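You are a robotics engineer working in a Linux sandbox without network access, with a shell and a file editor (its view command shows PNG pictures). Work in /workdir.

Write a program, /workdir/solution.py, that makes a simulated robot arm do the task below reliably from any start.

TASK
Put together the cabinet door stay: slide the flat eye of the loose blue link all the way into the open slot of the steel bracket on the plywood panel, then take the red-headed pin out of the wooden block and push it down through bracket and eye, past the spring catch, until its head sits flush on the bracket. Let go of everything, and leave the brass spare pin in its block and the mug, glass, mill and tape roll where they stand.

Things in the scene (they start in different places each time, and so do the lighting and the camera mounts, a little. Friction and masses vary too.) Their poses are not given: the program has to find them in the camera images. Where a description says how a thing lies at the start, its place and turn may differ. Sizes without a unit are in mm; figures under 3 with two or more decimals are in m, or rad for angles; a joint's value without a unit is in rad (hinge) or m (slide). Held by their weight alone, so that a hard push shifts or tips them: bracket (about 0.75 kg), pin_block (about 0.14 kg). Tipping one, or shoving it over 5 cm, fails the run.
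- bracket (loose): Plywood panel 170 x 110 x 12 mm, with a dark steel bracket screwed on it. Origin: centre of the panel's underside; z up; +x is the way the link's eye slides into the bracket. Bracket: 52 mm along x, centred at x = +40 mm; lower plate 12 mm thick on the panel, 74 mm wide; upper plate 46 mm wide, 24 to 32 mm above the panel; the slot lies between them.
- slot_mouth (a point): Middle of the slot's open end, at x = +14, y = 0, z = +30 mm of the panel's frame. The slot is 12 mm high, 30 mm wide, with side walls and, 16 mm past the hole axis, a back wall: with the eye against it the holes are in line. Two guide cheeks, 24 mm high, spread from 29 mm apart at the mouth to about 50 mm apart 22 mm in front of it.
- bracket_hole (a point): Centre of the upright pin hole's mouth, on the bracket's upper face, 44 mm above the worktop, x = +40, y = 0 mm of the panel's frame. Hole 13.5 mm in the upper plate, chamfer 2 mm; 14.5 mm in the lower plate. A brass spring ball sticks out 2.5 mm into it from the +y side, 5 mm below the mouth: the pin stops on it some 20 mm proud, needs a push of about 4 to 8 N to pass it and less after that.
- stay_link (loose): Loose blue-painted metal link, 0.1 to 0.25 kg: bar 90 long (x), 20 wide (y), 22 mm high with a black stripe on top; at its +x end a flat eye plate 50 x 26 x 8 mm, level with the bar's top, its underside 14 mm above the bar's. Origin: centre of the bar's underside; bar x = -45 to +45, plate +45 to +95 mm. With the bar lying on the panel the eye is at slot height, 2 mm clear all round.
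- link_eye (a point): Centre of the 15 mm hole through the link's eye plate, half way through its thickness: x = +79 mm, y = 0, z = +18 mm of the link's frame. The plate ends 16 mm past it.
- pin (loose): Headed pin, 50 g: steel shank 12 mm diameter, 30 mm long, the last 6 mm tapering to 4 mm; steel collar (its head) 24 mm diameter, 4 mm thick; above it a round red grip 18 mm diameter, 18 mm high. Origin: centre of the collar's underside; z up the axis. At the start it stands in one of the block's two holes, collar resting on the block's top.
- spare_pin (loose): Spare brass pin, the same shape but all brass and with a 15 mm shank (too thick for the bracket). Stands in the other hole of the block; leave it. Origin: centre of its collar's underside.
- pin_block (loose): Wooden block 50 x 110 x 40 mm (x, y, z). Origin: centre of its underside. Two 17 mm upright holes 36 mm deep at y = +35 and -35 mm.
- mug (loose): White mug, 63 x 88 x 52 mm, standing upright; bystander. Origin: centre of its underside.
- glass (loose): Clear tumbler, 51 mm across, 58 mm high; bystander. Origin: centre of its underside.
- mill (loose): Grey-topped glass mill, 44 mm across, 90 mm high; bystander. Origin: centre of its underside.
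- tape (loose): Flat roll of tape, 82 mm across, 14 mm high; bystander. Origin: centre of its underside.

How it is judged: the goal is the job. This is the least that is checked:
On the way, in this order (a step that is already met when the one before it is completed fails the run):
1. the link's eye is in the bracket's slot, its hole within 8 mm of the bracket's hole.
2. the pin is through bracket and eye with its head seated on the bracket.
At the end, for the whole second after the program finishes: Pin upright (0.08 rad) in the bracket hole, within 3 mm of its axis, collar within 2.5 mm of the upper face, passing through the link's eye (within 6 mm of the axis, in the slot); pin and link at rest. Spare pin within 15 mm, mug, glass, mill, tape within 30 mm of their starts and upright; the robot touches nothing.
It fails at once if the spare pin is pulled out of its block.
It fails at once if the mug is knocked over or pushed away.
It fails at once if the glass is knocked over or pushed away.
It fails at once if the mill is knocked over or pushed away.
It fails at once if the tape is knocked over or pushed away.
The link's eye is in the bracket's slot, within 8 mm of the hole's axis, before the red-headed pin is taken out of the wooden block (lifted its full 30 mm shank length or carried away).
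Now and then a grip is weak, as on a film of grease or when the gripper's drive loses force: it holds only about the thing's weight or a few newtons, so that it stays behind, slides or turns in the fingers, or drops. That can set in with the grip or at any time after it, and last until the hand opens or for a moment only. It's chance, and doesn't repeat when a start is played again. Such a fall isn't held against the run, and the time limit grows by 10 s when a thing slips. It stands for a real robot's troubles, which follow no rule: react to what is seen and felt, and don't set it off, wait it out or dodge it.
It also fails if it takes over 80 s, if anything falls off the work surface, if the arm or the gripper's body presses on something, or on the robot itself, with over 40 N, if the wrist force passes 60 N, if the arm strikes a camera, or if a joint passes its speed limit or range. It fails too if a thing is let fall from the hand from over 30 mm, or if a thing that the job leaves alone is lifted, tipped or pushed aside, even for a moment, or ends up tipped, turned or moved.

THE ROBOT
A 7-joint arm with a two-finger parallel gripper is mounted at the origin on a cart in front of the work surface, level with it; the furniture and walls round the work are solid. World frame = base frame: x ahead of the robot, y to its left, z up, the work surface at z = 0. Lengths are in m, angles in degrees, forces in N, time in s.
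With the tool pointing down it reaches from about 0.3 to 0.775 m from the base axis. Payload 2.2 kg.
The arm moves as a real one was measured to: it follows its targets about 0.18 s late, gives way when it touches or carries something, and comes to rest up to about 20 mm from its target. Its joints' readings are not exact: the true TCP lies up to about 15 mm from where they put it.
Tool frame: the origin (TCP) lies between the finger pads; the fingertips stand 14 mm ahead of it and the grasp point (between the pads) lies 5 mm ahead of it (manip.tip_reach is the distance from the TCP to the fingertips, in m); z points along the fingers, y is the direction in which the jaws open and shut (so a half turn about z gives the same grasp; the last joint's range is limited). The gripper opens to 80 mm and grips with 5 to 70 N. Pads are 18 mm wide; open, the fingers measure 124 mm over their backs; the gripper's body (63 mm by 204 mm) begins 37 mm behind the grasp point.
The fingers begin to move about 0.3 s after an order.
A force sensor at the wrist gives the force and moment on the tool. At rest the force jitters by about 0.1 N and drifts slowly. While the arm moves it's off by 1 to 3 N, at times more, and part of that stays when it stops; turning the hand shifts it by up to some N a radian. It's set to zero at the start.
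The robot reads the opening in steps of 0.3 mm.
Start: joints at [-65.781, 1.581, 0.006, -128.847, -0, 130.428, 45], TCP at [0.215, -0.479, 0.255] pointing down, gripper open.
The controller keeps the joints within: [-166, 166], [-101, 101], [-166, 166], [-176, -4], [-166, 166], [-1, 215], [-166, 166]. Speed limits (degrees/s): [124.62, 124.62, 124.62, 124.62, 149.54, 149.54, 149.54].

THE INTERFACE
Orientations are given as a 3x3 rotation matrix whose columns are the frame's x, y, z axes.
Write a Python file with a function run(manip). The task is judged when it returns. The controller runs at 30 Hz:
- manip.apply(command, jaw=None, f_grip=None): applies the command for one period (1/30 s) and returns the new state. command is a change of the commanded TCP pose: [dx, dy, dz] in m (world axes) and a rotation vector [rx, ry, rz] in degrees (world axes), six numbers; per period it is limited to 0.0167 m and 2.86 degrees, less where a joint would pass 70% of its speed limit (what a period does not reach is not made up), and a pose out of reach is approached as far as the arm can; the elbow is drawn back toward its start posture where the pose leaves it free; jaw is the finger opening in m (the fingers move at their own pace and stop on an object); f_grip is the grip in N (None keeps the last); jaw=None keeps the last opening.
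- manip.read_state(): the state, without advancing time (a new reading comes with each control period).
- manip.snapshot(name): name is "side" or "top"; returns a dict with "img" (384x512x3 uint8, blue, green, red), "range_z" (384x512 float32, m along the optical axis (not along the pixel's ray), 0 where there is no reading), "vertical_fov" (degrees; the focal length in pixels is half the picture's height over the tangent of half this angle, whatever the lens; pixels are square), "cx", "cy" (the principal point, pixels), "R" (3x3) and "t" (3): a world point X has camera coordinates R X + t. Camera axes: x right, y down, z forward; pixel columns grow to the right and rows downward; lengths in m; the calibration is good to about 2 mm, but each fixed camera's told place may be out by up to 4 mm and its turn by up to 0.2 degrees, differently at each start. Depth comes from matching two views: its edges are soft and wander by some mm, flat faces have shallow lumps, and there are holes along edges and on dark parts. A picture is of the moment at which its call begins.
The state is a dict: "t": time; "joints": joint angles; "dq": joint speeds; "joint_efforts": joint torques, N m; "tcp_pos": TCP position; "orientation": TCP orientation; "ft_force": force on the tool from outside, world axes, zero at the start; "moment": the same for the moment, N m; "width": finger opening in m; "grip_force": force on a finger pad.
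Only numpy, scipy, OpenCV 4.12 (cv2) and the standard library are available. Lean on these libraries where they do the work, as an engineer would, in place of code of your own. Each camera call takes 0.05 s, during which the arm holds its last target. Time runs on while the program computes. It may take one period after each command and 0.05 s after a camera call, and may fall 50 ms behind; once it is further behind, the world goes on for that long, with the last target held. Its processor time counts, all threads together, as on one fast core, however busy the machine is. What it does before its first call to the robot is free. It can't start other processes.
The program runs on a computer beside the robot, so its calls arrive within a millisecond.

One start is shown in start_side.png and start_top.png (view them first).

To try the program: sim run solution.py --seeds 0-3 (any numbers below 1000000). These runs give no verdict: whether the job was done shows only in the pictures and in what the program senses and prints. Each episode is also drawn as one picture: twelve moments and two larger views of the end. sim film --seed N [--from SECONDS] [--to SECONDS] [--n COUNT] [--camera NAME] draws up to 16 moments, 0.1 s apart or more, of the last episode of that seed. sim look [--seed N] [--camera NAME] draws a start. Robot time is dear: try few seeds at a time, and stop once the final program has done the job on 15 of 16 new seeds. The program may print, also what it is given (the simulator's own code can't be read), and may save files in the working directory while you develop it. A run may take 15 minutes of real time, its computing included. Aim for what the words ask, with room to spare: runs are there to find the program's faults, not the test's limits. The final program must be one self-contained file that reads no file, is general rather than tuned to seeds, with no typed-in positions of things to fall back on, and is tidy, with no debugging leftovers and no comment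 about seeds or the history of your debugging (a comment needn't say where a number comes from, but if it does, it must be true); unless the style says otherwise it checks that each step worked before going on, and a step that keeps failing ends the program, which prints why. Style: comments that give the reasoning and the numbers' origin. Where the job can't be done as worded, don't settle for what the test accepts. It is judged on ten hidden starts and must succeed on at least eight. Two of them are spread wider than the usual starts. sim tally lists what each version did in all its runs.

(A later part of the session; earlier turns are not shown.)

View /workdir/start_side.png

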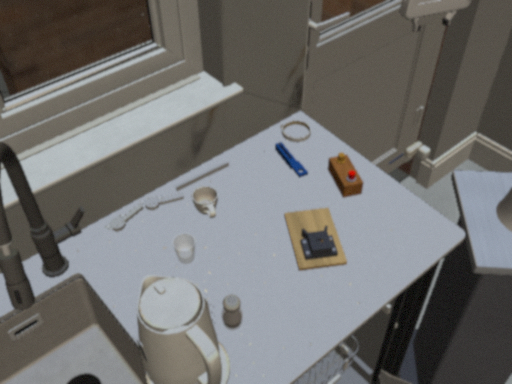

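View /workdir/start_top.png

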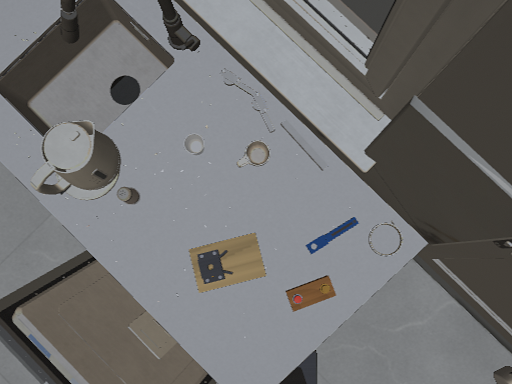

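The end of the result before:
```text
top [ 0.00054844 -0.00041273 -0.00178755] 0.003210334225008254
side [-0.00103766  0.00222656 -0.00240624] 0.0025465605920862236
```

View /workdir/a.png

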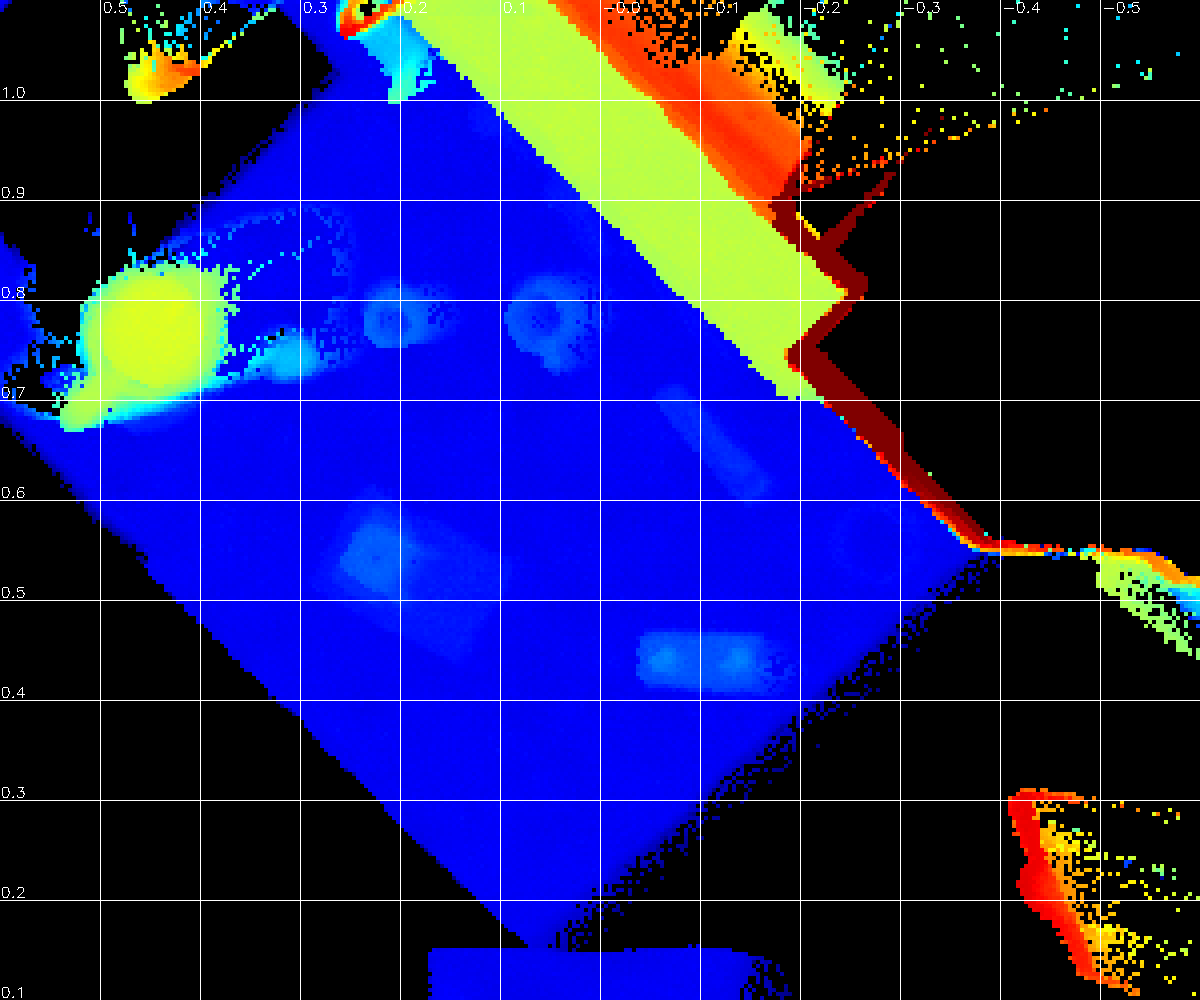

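```bash
cd /workdir; cat > exp1.py <<'E'
import numpy as np, pickle
from scipy.spatial.transform import Rotation as Ro
def down(y): return Ro.from_euler('z',y,degrees=True).as_matrix()@np.diag([1,-1,-1.])
def run(m):
    log=[];shots=[]
    s=m.read_state(); C={'p':s['tcp_pos'].copy(),'R':np.array(s['orientation']),'yaw':-65.8}
    def step(p,R,**k):
        s=m.apply(np.r_[p-C['p'],Ro.from_matrix(R@C['R'].T).as_rotvec(degrees=True)],**k)
        C['p']=p.copy();C['R']=R; log.append(dict(s,cp=p.copy(),cR=R)); return s
    def go(p,yaw,T,**k):
        p0=C['p'].copy();y0=C['yaw'];n=int(T*30)
        for i in range(1,n+1):
            u=i/n;u=u*u*(3-2*u); step(p0+(np.array(p)-p0)*u,down(y0+(yaw-y0)*u),**k)
        C['yaw']=yaw
    def hold(T,**k):
        for i in range(int(T*30)): step(C['p'],C['R'],**k)
    def shot():
        shots.append(dict(s=m.read_state(),top=[m.snapshot('top') for _ in range(3)],side=[m.snapshot('side') for _ in range(3)]))
    shot()
    go([.42,-.15,.2],-45,2);go([.42,-.1,.12],0,1.2);hold(1);shot()
    go([.42,-.1,.12],90,2);hold(1);shot()
    go([.6,-.08,.10],45,1.5);hold(1);shot()
    go([.6,-.08,.10],135,2);hold(1);shot()
    go([.52,.13,.10],90,2,jaw=.02);hold(1);shot()
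    go([.54,.22,.10],180,2);hold(1);shot()
    go([.54,.22,.10],0,4,jaw=.04);hold(1);shot()
    go([.36,.1,.10],-60,2,jaw=.08);hold(1);shot()
    go([.52,0,.06],0,2,jaw=0.);hold(1);shot()
    # slow ramps: friction / backlash
    for d in ([.015,0,0],[-.015,0,0],[0,.015,0],[0,-.015,0]):
        p0=C['p'].copy()
        for i in range(1,31): step(p0+np.array(d)*i/30,C['R'])
        hold(.4)
    f0=m.read_state()['ft_force'].copy()
    for i in range(150):
        s=step(C['p']-[0,0,.0007],C['R'])
        if s['ft_force'][2]-f0[2]>12: break
    hold(.7);shot()
    go(C['p']+[0,0,.05],0,1.5);hold(.5)
    pickle.dump((log,shots),open('/workdir/d/e1.pkl','wb'))
E
sim run exp1.py --seeds 0-0; cat > a1.py <<'E'
import pickle,numpy as np,cv2
from scipy.spatial.transform import Rotation as Ro
np.set_printoptions(precision=1,suppress=True,linewidth=200)
log,shots=pickle.load(open('d/e1.pkl','rb'))
for i,s in enumerate(log):
    if i%15==0 or (i>len(log)-260 and i%4==0): print(f"{s['t']:.2f}",s['cp']*1e3,(s['tcp_pos']-s['cp'])*1e3,Ro.from_matrix(s['orientation']@s['cR'].T).as_rotvec(degrees=True),s['ft_force'],round(s['width']*1e3,1),s['joints'][[0,2,6]])
I=[np.hstack([s['top'][0]['img'],s['side'][0]['img']]) for s in shots[1:]]
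cv2.imwrite('a.png',np.vstack([np.hstack(I[i:i+2]) for i in range(0,10,2)]))
E
python3 a1.py
```

View /workdir/a.png

```text
seed 0: stopped at 43.50 s: the program stopped with an error, or used up its computing time (43.5 s)
  peaks (forces smoothed over 0.04 s; joint_speed as a share of its limit): {'wrist_N': 7.6, 'joint_speed': 0.45}
  printed:
    Traceback (most recent call last):
      File "/workdir/exp1.py", line 40, in run
        pickle.dump((log,shots),open('/workdir/d/e1.pkl','wb'))
        ~~~~~~~~~~~^^^^^^^^^^^^^^^^^^^^^^^^^^^^^^^^^^^^^^^^^^^^
    OSError: [Errno 27] File too large
seed 0 drawn, picture: /workdir/pics/film_2_0.png
1 run
Traceback (most recent call last):
  File "/workdir/a1.py", line 4, in <module>
    log,shots=pickle.load(open('d/e1.pkl','rb'))
              ~~~~~~~~~~~^^^^^^^^^^^^^^^^^^^^^^^
_pickle.UnpicklingError: pickle data was truncated
```

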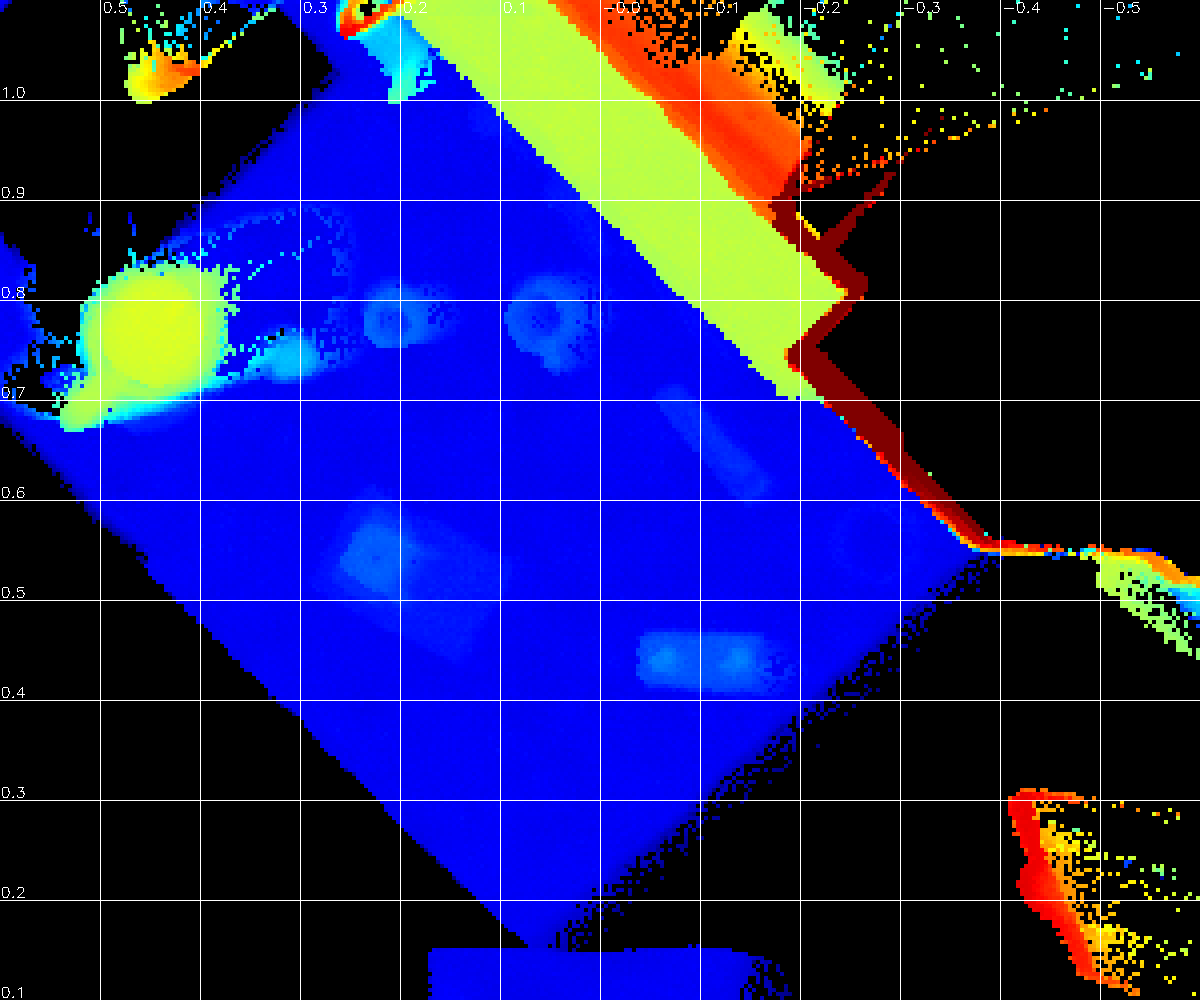

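```bash
cd /workdir; ls -la d; python3 - <<'E'
import pickle
u=pickle._Unpickler(open('d/e1.pkl','rb'))
try: u.load()
except Exception as e: print(repr(e))
st=u.metastack+[u.stack]
for s in st: print([ (type(x).__name__, len(x) if hasattr(x,'__len__') else '') for x in s][:14])
log=st[0][0]; shots=[x for x in st[1] if isinstance(x,dict) and 'side' in x]
print(len(log),len(shots))
pickle.dump((log,shots),open('d/e1b.pkl','wb'))
E
sed -i "s/e1.pkl/e1b.pkl/; s/^cv2.imwrite.*/I+=[I[0]*0]*(len(I)%2);cv2.imwrite('a.png',np.vstack([np.hstack(I[i:i+2]) for i in range(0,len(I),2)]))/" a1.py; python3 a1.py
```

View /workdir/a.png

View /workdir/pics/film_2_0.png

```text
total 72876
drwxr-xr-x 2 agent agent     4096 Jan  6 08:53 .
drwxr-xr-x 4 agent agent     4096 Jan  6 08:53 ..
-rw-r--r-- 1 agent agent 67108864 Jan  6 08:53 e1.pkl
-rw-r--r-- 1 agent agent  7506654 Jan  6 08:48 g0.npz
EOFError()
[('list', 1206), ('list', 0)]
[('dict', 3), ('dict', 3), ('dict', 3), ('dict', 3), ('dict', 3), ('dict', 3), ('dict', 3), ('dict', 3), ('dict', 0)]
[('str', 1), ('dict', 10), ('str', 3), ('list', 0)]
[('dict', 0)]
[('str', 3), ('ndarray', 0)]
[('int', ''), ('tuple', 3), ('UInt8DType', 0), ('bool', ''), ('bytes', 191953)]
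1206 8
0.33 [ 215.3 -477.8  253.1] [-0.2 -0.3  0. ] [0.2 0.1 0. ] [-0.   0.1 -0. ] 80.5 [-65.8   0.   45. ]
0.83 [ 251.  -420.5  243.8] [-18.8 -37.3  -0.9] [ 1.   0.5 -1.2] [-1.3 -1.   0.2] 80.5 [-64.3   1.2  45.2]
1.33 [ 322.7 -305.8  225.3] [-21.4 -49.8   1.8] [ 0.8  1.  -1.5] [-1.3  0.2 -0.2] 80.5 [-56.9   7.2  51.3]
1.83 [ 391.7 -195.3  207.3] [-18.1 -36.7   1.8] [ 0.4  1.  -1. ] [-0.5  0.6 -0.1] 80.5 [-46.2  14.6  60.3]
2.33 [ 420.  -149.9  199.8] [-7.3 -4.6  3.3] [-0.2  0.6  0.7] [-0.5  1.2  0. ] 80.5 [-38.1  17.9  67. ]
2.83 [ 420.  -129.1  166.6] [-0.5 -7.6 20.4] [  0.2   0.3 -10.3] [-0.9  0.3  0.4] 80.5 [-34.5  16.6  61.8]
3.33 [ 420.  -102.6  124.2] [-0.7 -4.8 14.6] [ 0.4  0.3 -8.6] [-1.7 -0.7 -0.5] 80.5 [-29.9  15.3  41.8]
3.83 [ 420. -100.  120.] [-0.6  2.7  0.4] [ 0.6  0.5 -1.4] [-2.1 -0.9  0.1] 80.5 [-27.1  13.5  34.3]
4.33 [ 420. -100.  120.] [-0.7  2.3  0.1] [ 0.4  0.5 -1.2] [-2.2 -0.7  0. ] 80.5 [-25.   11.4  34.1]
5.13 [ 420. -100.  120.] [-0.9  1.9 -0. ] [ 0.2  0.6 -5.8] [-2.6 -1.  -0.4] 80.5 [-23.3   9.8  32.1]
5.63 [ 420. -100.  120.] [-1.   1.4 -0.1] [  0.2   0.6 -12.3] [-3.  -1.2  0. ] 80.5 [-23.1   9.5  11.4]
6.13 [ 420. -100.  120.] [-1.   1.4 -0.1] [  0.2   0.6 -12.8] [-2.8 -2.8  0.1] 80.5 [-23.1   9.5 -21. ]
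6.63 [ 420. -100.  120.] [-1.   1.4 -0.1] [ 0.2  0.6 -7. ] [-2.  -3.4  0. ] 80.5 [-23.1   9.5 -48.3]
7.13 [ 420. -100.  120.] [-1.   1.3 -0.1] [ 0.2  0.6 -1. ] [-1.9 -3.6  0. ] 80.5 [-22.8   9.2 -56.1]
7.63 [ 420. -100.  120.] [-1.1  1.4 -0.2] [ 0.1  0.6 -0.8] [-1.6 -3.6  0.1] 80.5 [-21.4   7.9 -56.2]
8.43 [442.7 -97.5 117.5] [-22.9  -1.4   2.4] [0.  0.6 4.6] [-2.6 -4.   0. ] 80.5 [-20.1   6.6 -56. ]
8.93 [524.9 -88.3 108.3] [-42.5  -1.3   8. ] [-0.1 -0.9  9.4] [-3.6 -3.3  0.4] 80.5 [-15.1   4.3 -37.6]
9.43 [593.8 -80.7 100.7] [-28.2  -0.6   3.8] [-0.1 -0.7  6.4] [-2.2 -2.2  0.6] 80.5 [ -9.1   0.9 -15.8]
9.93 [600. -80. 100.] [-4.9  0.1 -2.4] [-0.1 -0.6  1.5] [-2.6 -2.4 -0. ] 80.5 [-7.5 -0.2 -9.3]
10.43 [600. -80. 100.] [-4.7 -0.1 -2.2] [-0.1 -0.6  1.4] [-2.5 -2.5  0.1] 80.5 [-7.5 -0.2 -9.1]
11.23 [600. -80. 100.] [-4.7 -0.  -2.2] [-0.1 -0.6 -5. ] [-2.7 -2.3  0.1] 80.5 [-7.5 -0.2 -9.4]
11.73 [600. -80. 100.] [-4.5  3.7 -2.1] [  0.2  -0.5 -12.6] [-1.6 -3.6  0.2] 80.5 [ -9.7   2.4 -27.6]
12.23 [600. -80. 100.] [-5.2  2.9 -1.6] [  0.3  -0.3 -13.1] [-1.4 -3.7  0.2] 80.5 [-14.7   7.2 -57.3]
12.73 [600. -80. 100.] [-5.4  3.1 -1.8] [ 0.3 -0.2 -7.4] [-0.6 -4.3  0.1] 80.5 [-17.7  10.3 -83. ]
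13.23 [600. -80. 100.] [-5.4  3.2 -1.8] [ 0.3 -0.2 -1.2] [-0.  -4.1 -0.1] 80.5 [-17.9  10.5 -90.8]
13.73 [600. -80. 100.] [-5.5  1.4 -2.4] [-0.2 -0.1 -0.7] [-0.1 -4.  -0. ] 80.5 [-16.9   9.4 -91.3]
14.53 [594.1 -64.4 100. ] [  0.8 -11.6  -3.2] [-0.   0.   2.3] [-0.  -4.3  0.2] 79.4 [-15.    7.7 -91.9]
15.03 [569.9  -1.  100. ] [ 16.1 -25.   -9.5] [0.4 1.1 7.1] [-0.5 -4.6 -0.3] 31.4 [ -8.3   5.6 -80. ]
15.53 [540.7  75.6 100. ] [ 16.  -22.9  -8.3] [0.2 1.1 7.5] [-1.4 -4.3 -0.2] 20.1 [  1.8   3.5 -57.2]
16.03 [521.6 125.9 100. ] [ 8.9 -9.2 -7.7] [-0.   1.   4.6] [-1.1 -3.7  0.2] 20.1 [ 10.2   2.  -37.2]
16.53 [520. 130. 100.] [ 3.8  0.8 -7.3] [-0.2  1.   1.5] [-1.7 -3.7  0.1] 20.1 [ 12.5   1.5 -31.9]
17.03 [520. 130. 100.] [ 4.1 -0.1 -7.3] [-0.2  0.9  1.4] [-1.6 -3.7  0.1] 20.1 [ 12.5   1.4 -31.9]
17.83 [521.5 136.7 100. ] [ 2.2 -5.2 -7.3] [-0.2  0.9 -4.9] [-1.5 -3.6  0.1] 20.1 [ 12.7   1.3 -32.1]
18.33 [527.5 163.9 100. ] [-7.9 -9.7 -5.6] [  0.1   0.8 -12.6] [-0.8 -4.2  0.6] 20.1 [ 12.7   3.6 -48.5]
18.83 [534.8 196.7 100. ] [-10.2 -10.8  -0.2] [  0.4  -0.1 -13.1] [ 0.  -2.9  0. ] 20.1 [ 10.7   8.4 -75.1]
19.33 [539.6 218.2 100. ] [-8.7 -5.  -1.3] [ 0.4  0.  -7.4] [ 0.6 -3.7 -0.7] 20.1 [ 10.1  11.4 -98.3]
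19.83 [540. 220. 100.] [-6.  -1.1 -1.8] [ 0.5  0.1 -1.3] [ 1.1 -3.3  0. ] 20.1 [  10.1   11.8 -105.6]
20.33 [540. 220. 100.] [-5.6 -1.6 -2.6] [-0.1 -0.1 -0.7] [ 1.3 -3.2  0. ] 20.1 [  11.8   10.2 -106.1]
21.13 [540. 220. 100.] [-5.1 -2.1 -3.3] [-0.1 -0.   2.3] [ 1.3 -3.  -0. ] 21.1 [  13.6    8.3 -106.7]
21.63 [540. 220. 100.] [-4.5 -2.8 -4.1] [0.1 0.2 8.7] [ 1.1 -3.4 -0.2] 40.1 [ 16.9   5.  -98.8]
22.13 [540. 220. 100.] [-4.3 -2.4 -4.6] [ 0.   0.3 12. ] [ 0.3 -4.1 -0. ] 40.1 [ 21.7   0.4 -78.2]
22.63 [540. 220. 100.] [-4.  -2.2 -3.8] [ 0.   0.1 13.7] [-1.5 -4.5  0.1] 40.1 [ 26.7  -4.5 -50.4]
23.13 [540. 220. 100.] [-2.9 -1.8 -1.3] [ 0.1 -0.3 13.8] [-1.8 -3.2  0.3] 40.1 [ 31.4  -9.1 -19.5]
23.63 [540. 220. 100.] [-2.6 -1.9 -1.2] [-0.  -0.5 12.4] [-2.2 -2.2 -0.3] 40.1 [ 35.1 -12.7  10.9]
24.13 [540. 220. 100.] [-2.4 -2.2 -1.3] [-0.2 -0.6  9.4] [-2.5 -1.3  0.1] 40.1 [ 37.2 -14.8  36.6]
24.63 [540. 220. 100.] [-2.4 -2.3 -1.4] [-0.2 -0.6  4.7] [-2.3 -0.7 -0.1] 40.1 [ 37.6 -15.1  53.5]
25.13 [540. 220. 100.] [-3.3 -0.9 -2.1] [ 0.  -0.5  1. ] [-2.2 -0.8 -0.1] 40.1 [ 37.1 -14.5  58.2]
25.63 [540. 220. 100.] [-4.2 -1.5 -4.6] [ 0.1 -0.1  0.8] [-2.2 -0.9  0.1] 40.1 [ 34.7 -12.2  59.4]
26.43 [526.7 211.1 100. ] [ 9.3  7.  -5.6] [0.  0.1 4. ] [-2.  -1.   0.3] 41.2 [ 32.9 -10.5  61.6]
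26.93 [472.3 174.9 100. ] [ 30.7  19.9 -10.9] [-0.1  0.8  8.4] [-1.6  0.  -0.2] 79.7 [ 32.6 -10.8  74.2]
27.43 [406.7 131.1 100. ] [ 31.9  16.1 -10. ] [-0.5  1.1  8.6] [-1.2 -0.4  0.2] 79.9 [ 32.9 -13.1  94.1]
27.93 [363.5 102.4 100. ] [16.1  9.3 -8.8] [-0.8  1.3  4.9] [-1.2 -0.7 -0.3] 79.9 [ 32.9 -15.4 113. ]
28.43 [360. 100. 100.] [ 2.3 -0.6 -6.5] [-0.7  1.3  0.8] [-0.3  0.1  0. ] 79.9 [ 31.2 -15.2 118.3]
28.93 [360. 100. 100.] [ 2.1 -0.1 -6.7] [-0.6  1.3  0.7] [-0.1  0.3 -0.1] 79.9 [ 29.4 -13.4 118.5]
29.73 [371.9  92.6  97. ] [-9.1  6.7 -3.6] [-0.6  1.2 -3.6] [-0.3  0.6 -0.2] 78.9 [ 27.6 -11.8 118.4]
30.23 [420.2  62.4  85. ] [-29.2  11.1   9.8] [-0.4 -0.  -8.2] [-0.8  0.1 -0.3] 30.9 [ 21.4 -10.1 100.2]
30.73 [478.5  25.9  70.4] [-28.5  11.1   8.5] [-0.5 -0.9 -8.6] [-2.4  0.4  0.3] 0.5 [11.3 -5.9 72.4]
31.23 [516.9   2.   60.8] [-17.1   6.5   4.1] [-0.  -0.8 -5.3] [-1.4 -0.1 -0.2] 0.5 [ 3.4 -2.1 51.2]
31.73 [520.   0.  60.] [-5.   1.7 -0.7] [-0.  -0.7 -1.4] [-2.1 -0.5  0.2] 0.5 [ 1.4 -1.  45.8]
32.23 [520.   0.  60.] [-4.9  2.3 -0.7] [-0.  -0.7 -1.3] [-2.1 -0.7  0.1] 0.5 [ 1.4 -1.  45.8]
33.03 [525.   0.  60.] [-8.2  2.4  0. ] [-0.  -0.7 -1.2] [-2.3 -0.7  0.1] 0.5 [ 1.4 -1.  45.8]
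33.53 [532.5   0.   60. ] [-8.3  2.5  0.2] [-0.  -0.8 -1.2] [-2.3 -0.8  0.1] 0.5 [ 1.4 -1.  45.8]
34.03 [535.   0.  60.] [-5.2  2.4 -0.2] [-0.  -0.8 -1.2] [-2.3 -0.8  0.2] 0.5 [ 1.3 -1.  45.8]
34.53 [528.5   0.   60. ] [ 1.3  2.4 -0.4] [-0.  -0.7 -1.2] [-2.3 -0.8  0.1] 0.5 [ 1.3 -1.  45.8]
34.63 [527.   0.  60.] [ 2.8  2.4 -0.5] [-0.  -0.7 -1.2] [-2.3 -0.7  0.2] 0.5 [ 1.3 -1.  45.8]
34.77 [525.   0.  60.] [ 4.6  2.3 -0.6] [-0.  -0.7 -1.2] [-2.  -0.6  0.2] 0.5 [ 1.3 -1.  45.8]
34.90 [523.   0.  60.] [ 5.5  2.3 -1.3] [-0.  -0.6 -1.2] [-2.3 -0.6  0.2] 0.5 [ 1.3 -1.  45.8]
35.03 [521.   0.  60.] [ 5.8  2.3 -2.4] [-0.  -0.4 -1.2] [-1.9 -0.7 -0.2] 0.5 [ 1.3 -1.  45.8]
35.17 [520.   0.  60.] [ 4.9  2.2 -3.5] [-0.1 -0.2 -1.2] [-2.  -0.7  0. ] 0.5 [ 1.3 -1.  45.8]
35.30 [520.   0.  60.] [ 3.5  2.2 -4.3] [-0.1 -0.  -1.2] [-2.5 -0.8  0.3] 0.5 [ 1.3 -1.  45.8]
35.43 [520.   0.  60.] [ 3.2  2.2 -4.5] [-0.1 -0.  -1.2] [-2.  -0.8  0.1] 0.5 [ 1.3 -1.  45.8]
35.53 [520.    0.5  60. ] [ 3.2  1.7 -4.5] [-0.1 -0.  -1.2] [-2.1 -0.9  0.1] 0.5 [ 1.3 -1.  45.8]
35.57 [520.   1.  60.] [ 3.2  1.2 -4.5] [-0.1 -0.  -1.2] [-2.1 -0.8  0.1] 0.5 [ 1.3 -1.  45.8]
35.70 [520.   3.  60.] [ 3.2 -0.4 -4.5] [-0.  -0.  -1.2] [-2.2 -0.9  0.1] 0.5 [ 1.3 -0.9 45.8]
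35.83 [520.   5.  60.] [ 3.2 -1.1 -4.5] [ 0.  -0.  -1.1] [-2.2 -0.6  0. ] 0.5 [ 1.3 -0.8 45.8]
35.97 [520.   7.  60.] [ 3.2 -1.6 -4.5] [ 0.1 -0.  -0.9] [-2.1 -0.9  0.3] 0.5 [ 1.3 -0.7 45.8]
36.03 [520.   8.  60.] [ 3.2 -1.8 -4.5] [ 0.1 -0.  -0.9] [-2.2 -0.8  0.4] 0.5 [ 1.3 -0.6 45.8]
36.10 [520.   9.  60.] [ 3.2 -2.1 -4.5] [ 0.1 -0.  -0.8] [-2.1 -0.9  0.3] 0.5 [ 1.3 -0.5 45.8]
36.23 [520.  11.  60.] [ 3.1 -2.6 -4.5] [ 0.2  0.  -0.7] [-2.2 -0.8 -0.1] 0.5 [ 1.3 -0.4 45.8]
36.37 [520.  13.  60.] [ 3.1 -3.2 -4.5] [ 0.3  0.  -0.6] [-2.2 -1.  -0. ] 0.5 [ 1.3 -0.2 45.8]
36.50 [520.  15.  60.] [ 3.1 -3.7 -4.5] [ 0.3  0.  -0.4] [-2.1 -0.8  0. ] 0.5 [ 1.4 -0.1 45.8]
36.53 [520.  15.  60.] [ 3.1 -3.4 -4.5] [ 0.3  0.  -0.4] [-1.8 -0.9  0. ] 0.5 [ 1.4 -0.1 45.8]
36.63 [520.  15.  60.] [ 3.  -2.1 -4.5] [ 0.3  0.  -0.2] [-2.2 -0.7  0.1] 0.5 [ 1.5 -0.1 45.8]
36.77 [520.  15.  60.] [ 3.  -1.1 -4.5] [ 0.3  0.  -0.1] [-2.3 -0.7  0.1] 0.5 [ 1.6 -0.1 45.8]
36.90 [520.  15.  60.] [ 3.  -1.1 -4.5] [ 0.3  0.  -0.1] [-2.2 -0.8  0.1] 0.5 [ 1.6 -0.1 45.8]
37.03 [520.  13.  60.] [ 3.   0.9 -4.5] [ 0.3  0.  -0.1] [-2.2 -0.9 -0. ] 0.5 [ 1.6 -0.1 45.8]
37.17 [520.  11.  60.] [ 3.   2.9 -4.5] [ 0.3  0.  -0.1] [-2.2 -0.8  0.1] 0.5 [ 1.6 -0.1 45.8]
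37.30 [520.   9.  60.] [ 3.   5.  -4.5] [ 0.3  0.  -0.1] [-2.2 -0.9  0.1] 0.5 [ 1.6 -0.1 45.8]
37.43 [520.   7.  60.] [ 3.   6.6 -4.5] [ 0.3  0.  -0.2] [-2.1 -0.8  0.1] 0.5 [ 1.6 -0.1 45.8]
37.53 [520.    5.5  60. ] [ 3.   7.2 -4.5] [ 0.3  0.  -0.3] [-2.2 -0.9  0. ] 0.5 [ 1.5 -0.1 45.8]
37.57 [520.   5.  60.] [ 3.1  7.2 -4.5] [ 0.3  0.  -0.3] [-2.1 -0.8 -0.1] 0.5 [ 1.4 -0.1 45.8]
37.70 [520.   3.  60.] [ 3.1  7.2 -4.5] [ 0.3  0.  -0.5] [-2.1 -0.9  0.1] 0.5 [ 1.2 -0.1 45.8]
37.83 [520.   1.  60.] [ 3.1  7.2 -4.5] [ 0.3  0.  -0.8] [-2.2 -0.6  0.2] 0.5 [ 1.  -0.1 45.8]
37.97 [520.   0.  60.] [ 3.2  6.4 -4.5] [ 0.3  0.  -1. ] [-2.1 -0.6  0. ] 0.5 [ 0.8 -0.1 45.8]
38.03 [520.   0.  60.] [ 3.2  5.5 -4.5] [ 0.3  0.  -1. ] [-2.3 -0.5  0. ] 0.5 [ 0.7 -0.1 45.8]
38.10 [520.   0.  60.] [ 3.2  5.  -4.5] [ 0.3  0.  -1.1] [-2.1 -0.8  0.4] 0.5 [ 0.6 -0.1 45.8]
38.23 [520.   0.  60.] [ 3.2  4.7 -4.5] [ 0.3  0.  -1.1] [-2.1 -0.7  0.1] 0.5 [ 0.6 -0.1 45.8]
38.37 [520.    0.   58.6] [ 3.2  4.7 -3.1] [ 0.3  0.  -1.1] [-2.  -0.8  0.1] 0.5 [ 0.6 -0.1 45.8]
38.50 [520.    0.   55.8] [ 3.   4.7 -0.4] [ 0.3  0.  -1.1] [-2.  -0.7  0.2] 0.5 [ 0.6 -0.1 45.8]
38.53 [520.    0.   55.1] [2.9 4.7 0.2] [ 0.3  0.  -1.1] [-2.  -0.7  0.2] 0.5 [ 0.6 -0.1 45.8]
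38.63 [520.   0.  53.] [2.2 4.7 1.9] [ 0.3  0.1 -1.1] [-2.2 -0.6 -0.1] 0.5 [ 0.6 -0.1 45.8]
38.77 [520.    0.   50.2] [1.2 4.6 3.8] [ 0.3  0.2 -1.1] [-1.9 -0.7  0.1] 0.5 [ 0.6 -0.1 45.8]
38.90 [520.    0.   47.4] [0.2 4.6 4.8] [ 0.3  0.4 -1.1] [-2.1 -0.9  0.4] 0.5 [ 0.6 -0.1 45.8]
39.03 [520.    0.   44.6] [-0.6  4.6  4.9] [ 0.3  0.5 -1.1] [-1.9 -0.7 -0. ] 0.5 [ 0.6 -0.1 45.8]
39.17 [520.    0.   41.8] [-1.2  4.6  4.7] [ 0.3  0.5 -1.1] [-2.4 -0.3  0.1] 0.5 [ 0.6 -0.1 45.8]
39.30 [520.   0.  39.] [-1.8  4.5  4.5] [ 0.3  0.6 -1.2] [-2.2 -0.7  0.1] 0.5 [ 0.6 -0.1 45.8]
39.43 [520.    0.   36.2] [-2.4  4.5  4.5] [ 0.3  0.6 -1.2] [-2.2 -0.8  0.4] 0.5 [ 0.6 -0.1 45.8]
39.53 [520.    0.   34.1] [-2.8  4.5  4.6] [ 0.3  0.6 -1.2] [-2.2 -0.6  0.1] 0.5 [ 0.6 -0.1 45.8]
39.57 [520.    0.   33.4] [-2.9  4.5  4.6] [ 0.3  0.6 -1.2] [-2.2 -0.5  0.1] 0.5 [ 0.6 -0.1 45.8]
39.70 [520.    0.   30.6] [-3.4  4.5  4.7] [ 0.3  0.6 -1.2] [-1.8 -0.6  0.3] 0.5 [ 0.6 -0.1 45.8]
39.83 [520.    0.   27.8] [-4.   4.4  4.8] [ 0.3  0.6 -1.2] [-2.  -0.7  0.1] 0.5 [ 0.6 -0.1 45.8]
39.97 [520.   0.  25.] [-4.6  4.4  4.9] [ 0.3  0.6 -1.2] [-2.2 -0.6  0.1] 0.5 [ 0.6 -0.1 45.8]
40.03 [520.    0.   23.6] [-4.9  4.4  5. ] [ 0.3  0.6 -1.2] [-2.2 -0.4 -0.1] 0.5 [ 0.6 -0.1 45.8]
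40.10 [520.    0.   22.2] [-5.3  4.4  5. ] [ 0.3  0.6 -1.2] [-2.4 -0.8  0.1] 0.5 [ 0.6 -0.1 45.8]
40.23 [520.    0.   19.4] [-5.9  4.3  5.1] [ 0.2  0.6 -1.2] [-2.2 -0.7  0.1] 0.5 [ 0.6 -0.1 45.8]
40.37 [520.    0.   16.6] [-6.5  4.3  5.2] [ 0.2  0.6 -1.2] [-2.1 -0.6  0.2] 0.5 [ 0.6 -0.1 45.8]
40.50 [520.    0.   13.8] [-7.1  4.3  5.4] [ 0.2  0.6 -1.2] [-4.8 -0.4 12.4] 0.5 [ 0.6 -0.1 45.8]
40.53 [520.    0.   13.8] [-7.   4.3  5.5] [ 0.2  0.5 -1.2] [-5.2 -0.6  4.8] 0.5 [ 0.6 -0.1 45.8]
40.63 [520.    0.   13.8] [-7.   4.3  5.5] [ 0.2  0.5 -1.2] [-5.  -0.3  6. ] 0.5 [ 0.6 -0.1 45.8]
40.77 [520.    0.   13.8] [-7.   4.3  5.5] [ 0.2  0.5 -1.2] [-5.  -0.5  5.6] 0.5 [ 0.6 -0.1 45.8]
40.90 [520.    0.   13.8] [-7.   4.3  5.5] [ 0.2  0.5 -1.2] [-4.9 -0.5  5.4] 0.5 [ 0.6 -0.1 45.8]
41.03 [520.    0.   13.8] [-7.   4.3  5.5] [ 0.2  0.5 -1.2] [-5.1 -0.4  5.4] 0.5 [ 0.6 -0.1 45.8]
41.17 [520.    0.   13.8] [-7.   4.3  5.5] [ 0.2  0.5 -1.2] [-5.  -0.4  5.3] 0.5 [ 0.6 -0.1 45.8]
41.60 [520.    0.   14.4] [-7.   4.3  4.9] [ 0.2  0.5 -1.2] [-4.9 -0.4  5.4] 0.5 [ 0.6 -0.1 45.8]
41.73 [520.    0.   17.1] [-7.   4.3  2.2] [ 0.2  0.5 -1.2] [-5.  -0.4  5.4] 0.5 [ 0.6 -0.1 45.8]
41.83 [520.    0.   20.1] [-7.   4.3 -0.8] [ 0.2  0.5 -1.2] [-4.9 -0.4  5.4] 0.5 [ 0.6 -0.1 45.8]
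41.87 [520.    0.   21.3] [-7.   4.3 -2. ] [ 0.2  0.5 -1.2] [-5.  -0.3  5.4] 0.5 [ 0.6 -0.1 45.8]
42.00 [520.    0.   26.8] [-6.9  4.3 -7.4] [ 0.2  0.5 -1.2] [-4.7 -0.4  3.3] 0.5 [ 0.6 -0.1 45.8]
42.13 [520.   0.  33.] [ -5.9   4.3 -13.1] [ 0.2  0.4 -1.2] [-2.2 -0.9 -0.1] 0.5 [ 0.6 -0.1 45.8]
42.27 [520.    0.   39.6] [ -3.3   4.3 -17. ] [ 0.2  0.  -1.2] [-1.9 -0.8  0.1] 0.5 [ 0.6 -0.1 45.8]
42.33 [520.    0.   42.9] [ -1.9   4.3 -17.9] [ 0.3 -0.2 -1.2] [-2.  -1.2 -0.1] 0.5 [ 0.6 -0.1 45.8]
42.40 [520.    0.   46.2] [ -0.6   4.4 -18.3] [ 0.3 -0.4 -1.2] [-2.2 -0.7 -0.2] 0.5 [ 0.6 -0.1 45.8]
42.53 [520.    0.   52.3] [  1.3   4.4 -17.8] [ 0.3 -0.5 -1.2] [-2.6 -0.9 -0.1] 0.5 [ 0.6 -0.1 45.8]
42.67 [520.    0.   57.5] [  2.8   4.5 -16.1] [ 0.3 -0.6 -1.1] [-1.8 -1.   0. ] 0.5 [ 0.6 -0.1 45.8]
42.80 [520.    0.   61.4] [  4.    4.6 -13.9] [ 0.3 -0.6 -1.1] [-1.9 -0.6  0.2] 0.5 [ 0.6 -0.1 45.8]
42.83 [520.    0.   62.1] [  4.3   4.6 -13.3] [ 0.3 -0.6 -1.1] [-1.7 -0.5 -0. ] 0.5 [ 0.6 -0.1 45.8]
42.93 [520.    0.   63.5] [  4.9   4.6 -11.4] [ 0.3 -0.6 -1.1] [-2.3 -0.5 -0. ] 0.5 [ 0.6 -0.1 45.8]
43.07 [520.    0.   63.8] [ 5.4  4.6 -8.8] [ 0.3 -0.6 -1.1] [-2.1 -0.6  0.3] 0.5 [ 0.6 -0.1 45.8]
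43.20 [520.    0.   63.8] [ 5.6  4.6 -7.8] [ 0.3 -0.6 -1.1] [-2.2 -0.6  0.1] 0.5 [ 0.6 -0.1 45.8]
43.33 [520.    0.   63.8] [ 5.6  4.6 -7.8] [ 0.3 -0.6 -1.1] [-2.  -0.7  0. ] 0.5 [ 0.6 -0.1 45.8]
43.47 [520.    0.   63.8] [ 5.6  4.6 -7.8] [ 0.3 -0.6 -1.1] [-2.1 -0.6 -0.1] 0.5 [ 0.6 -0.1 45.8]
```

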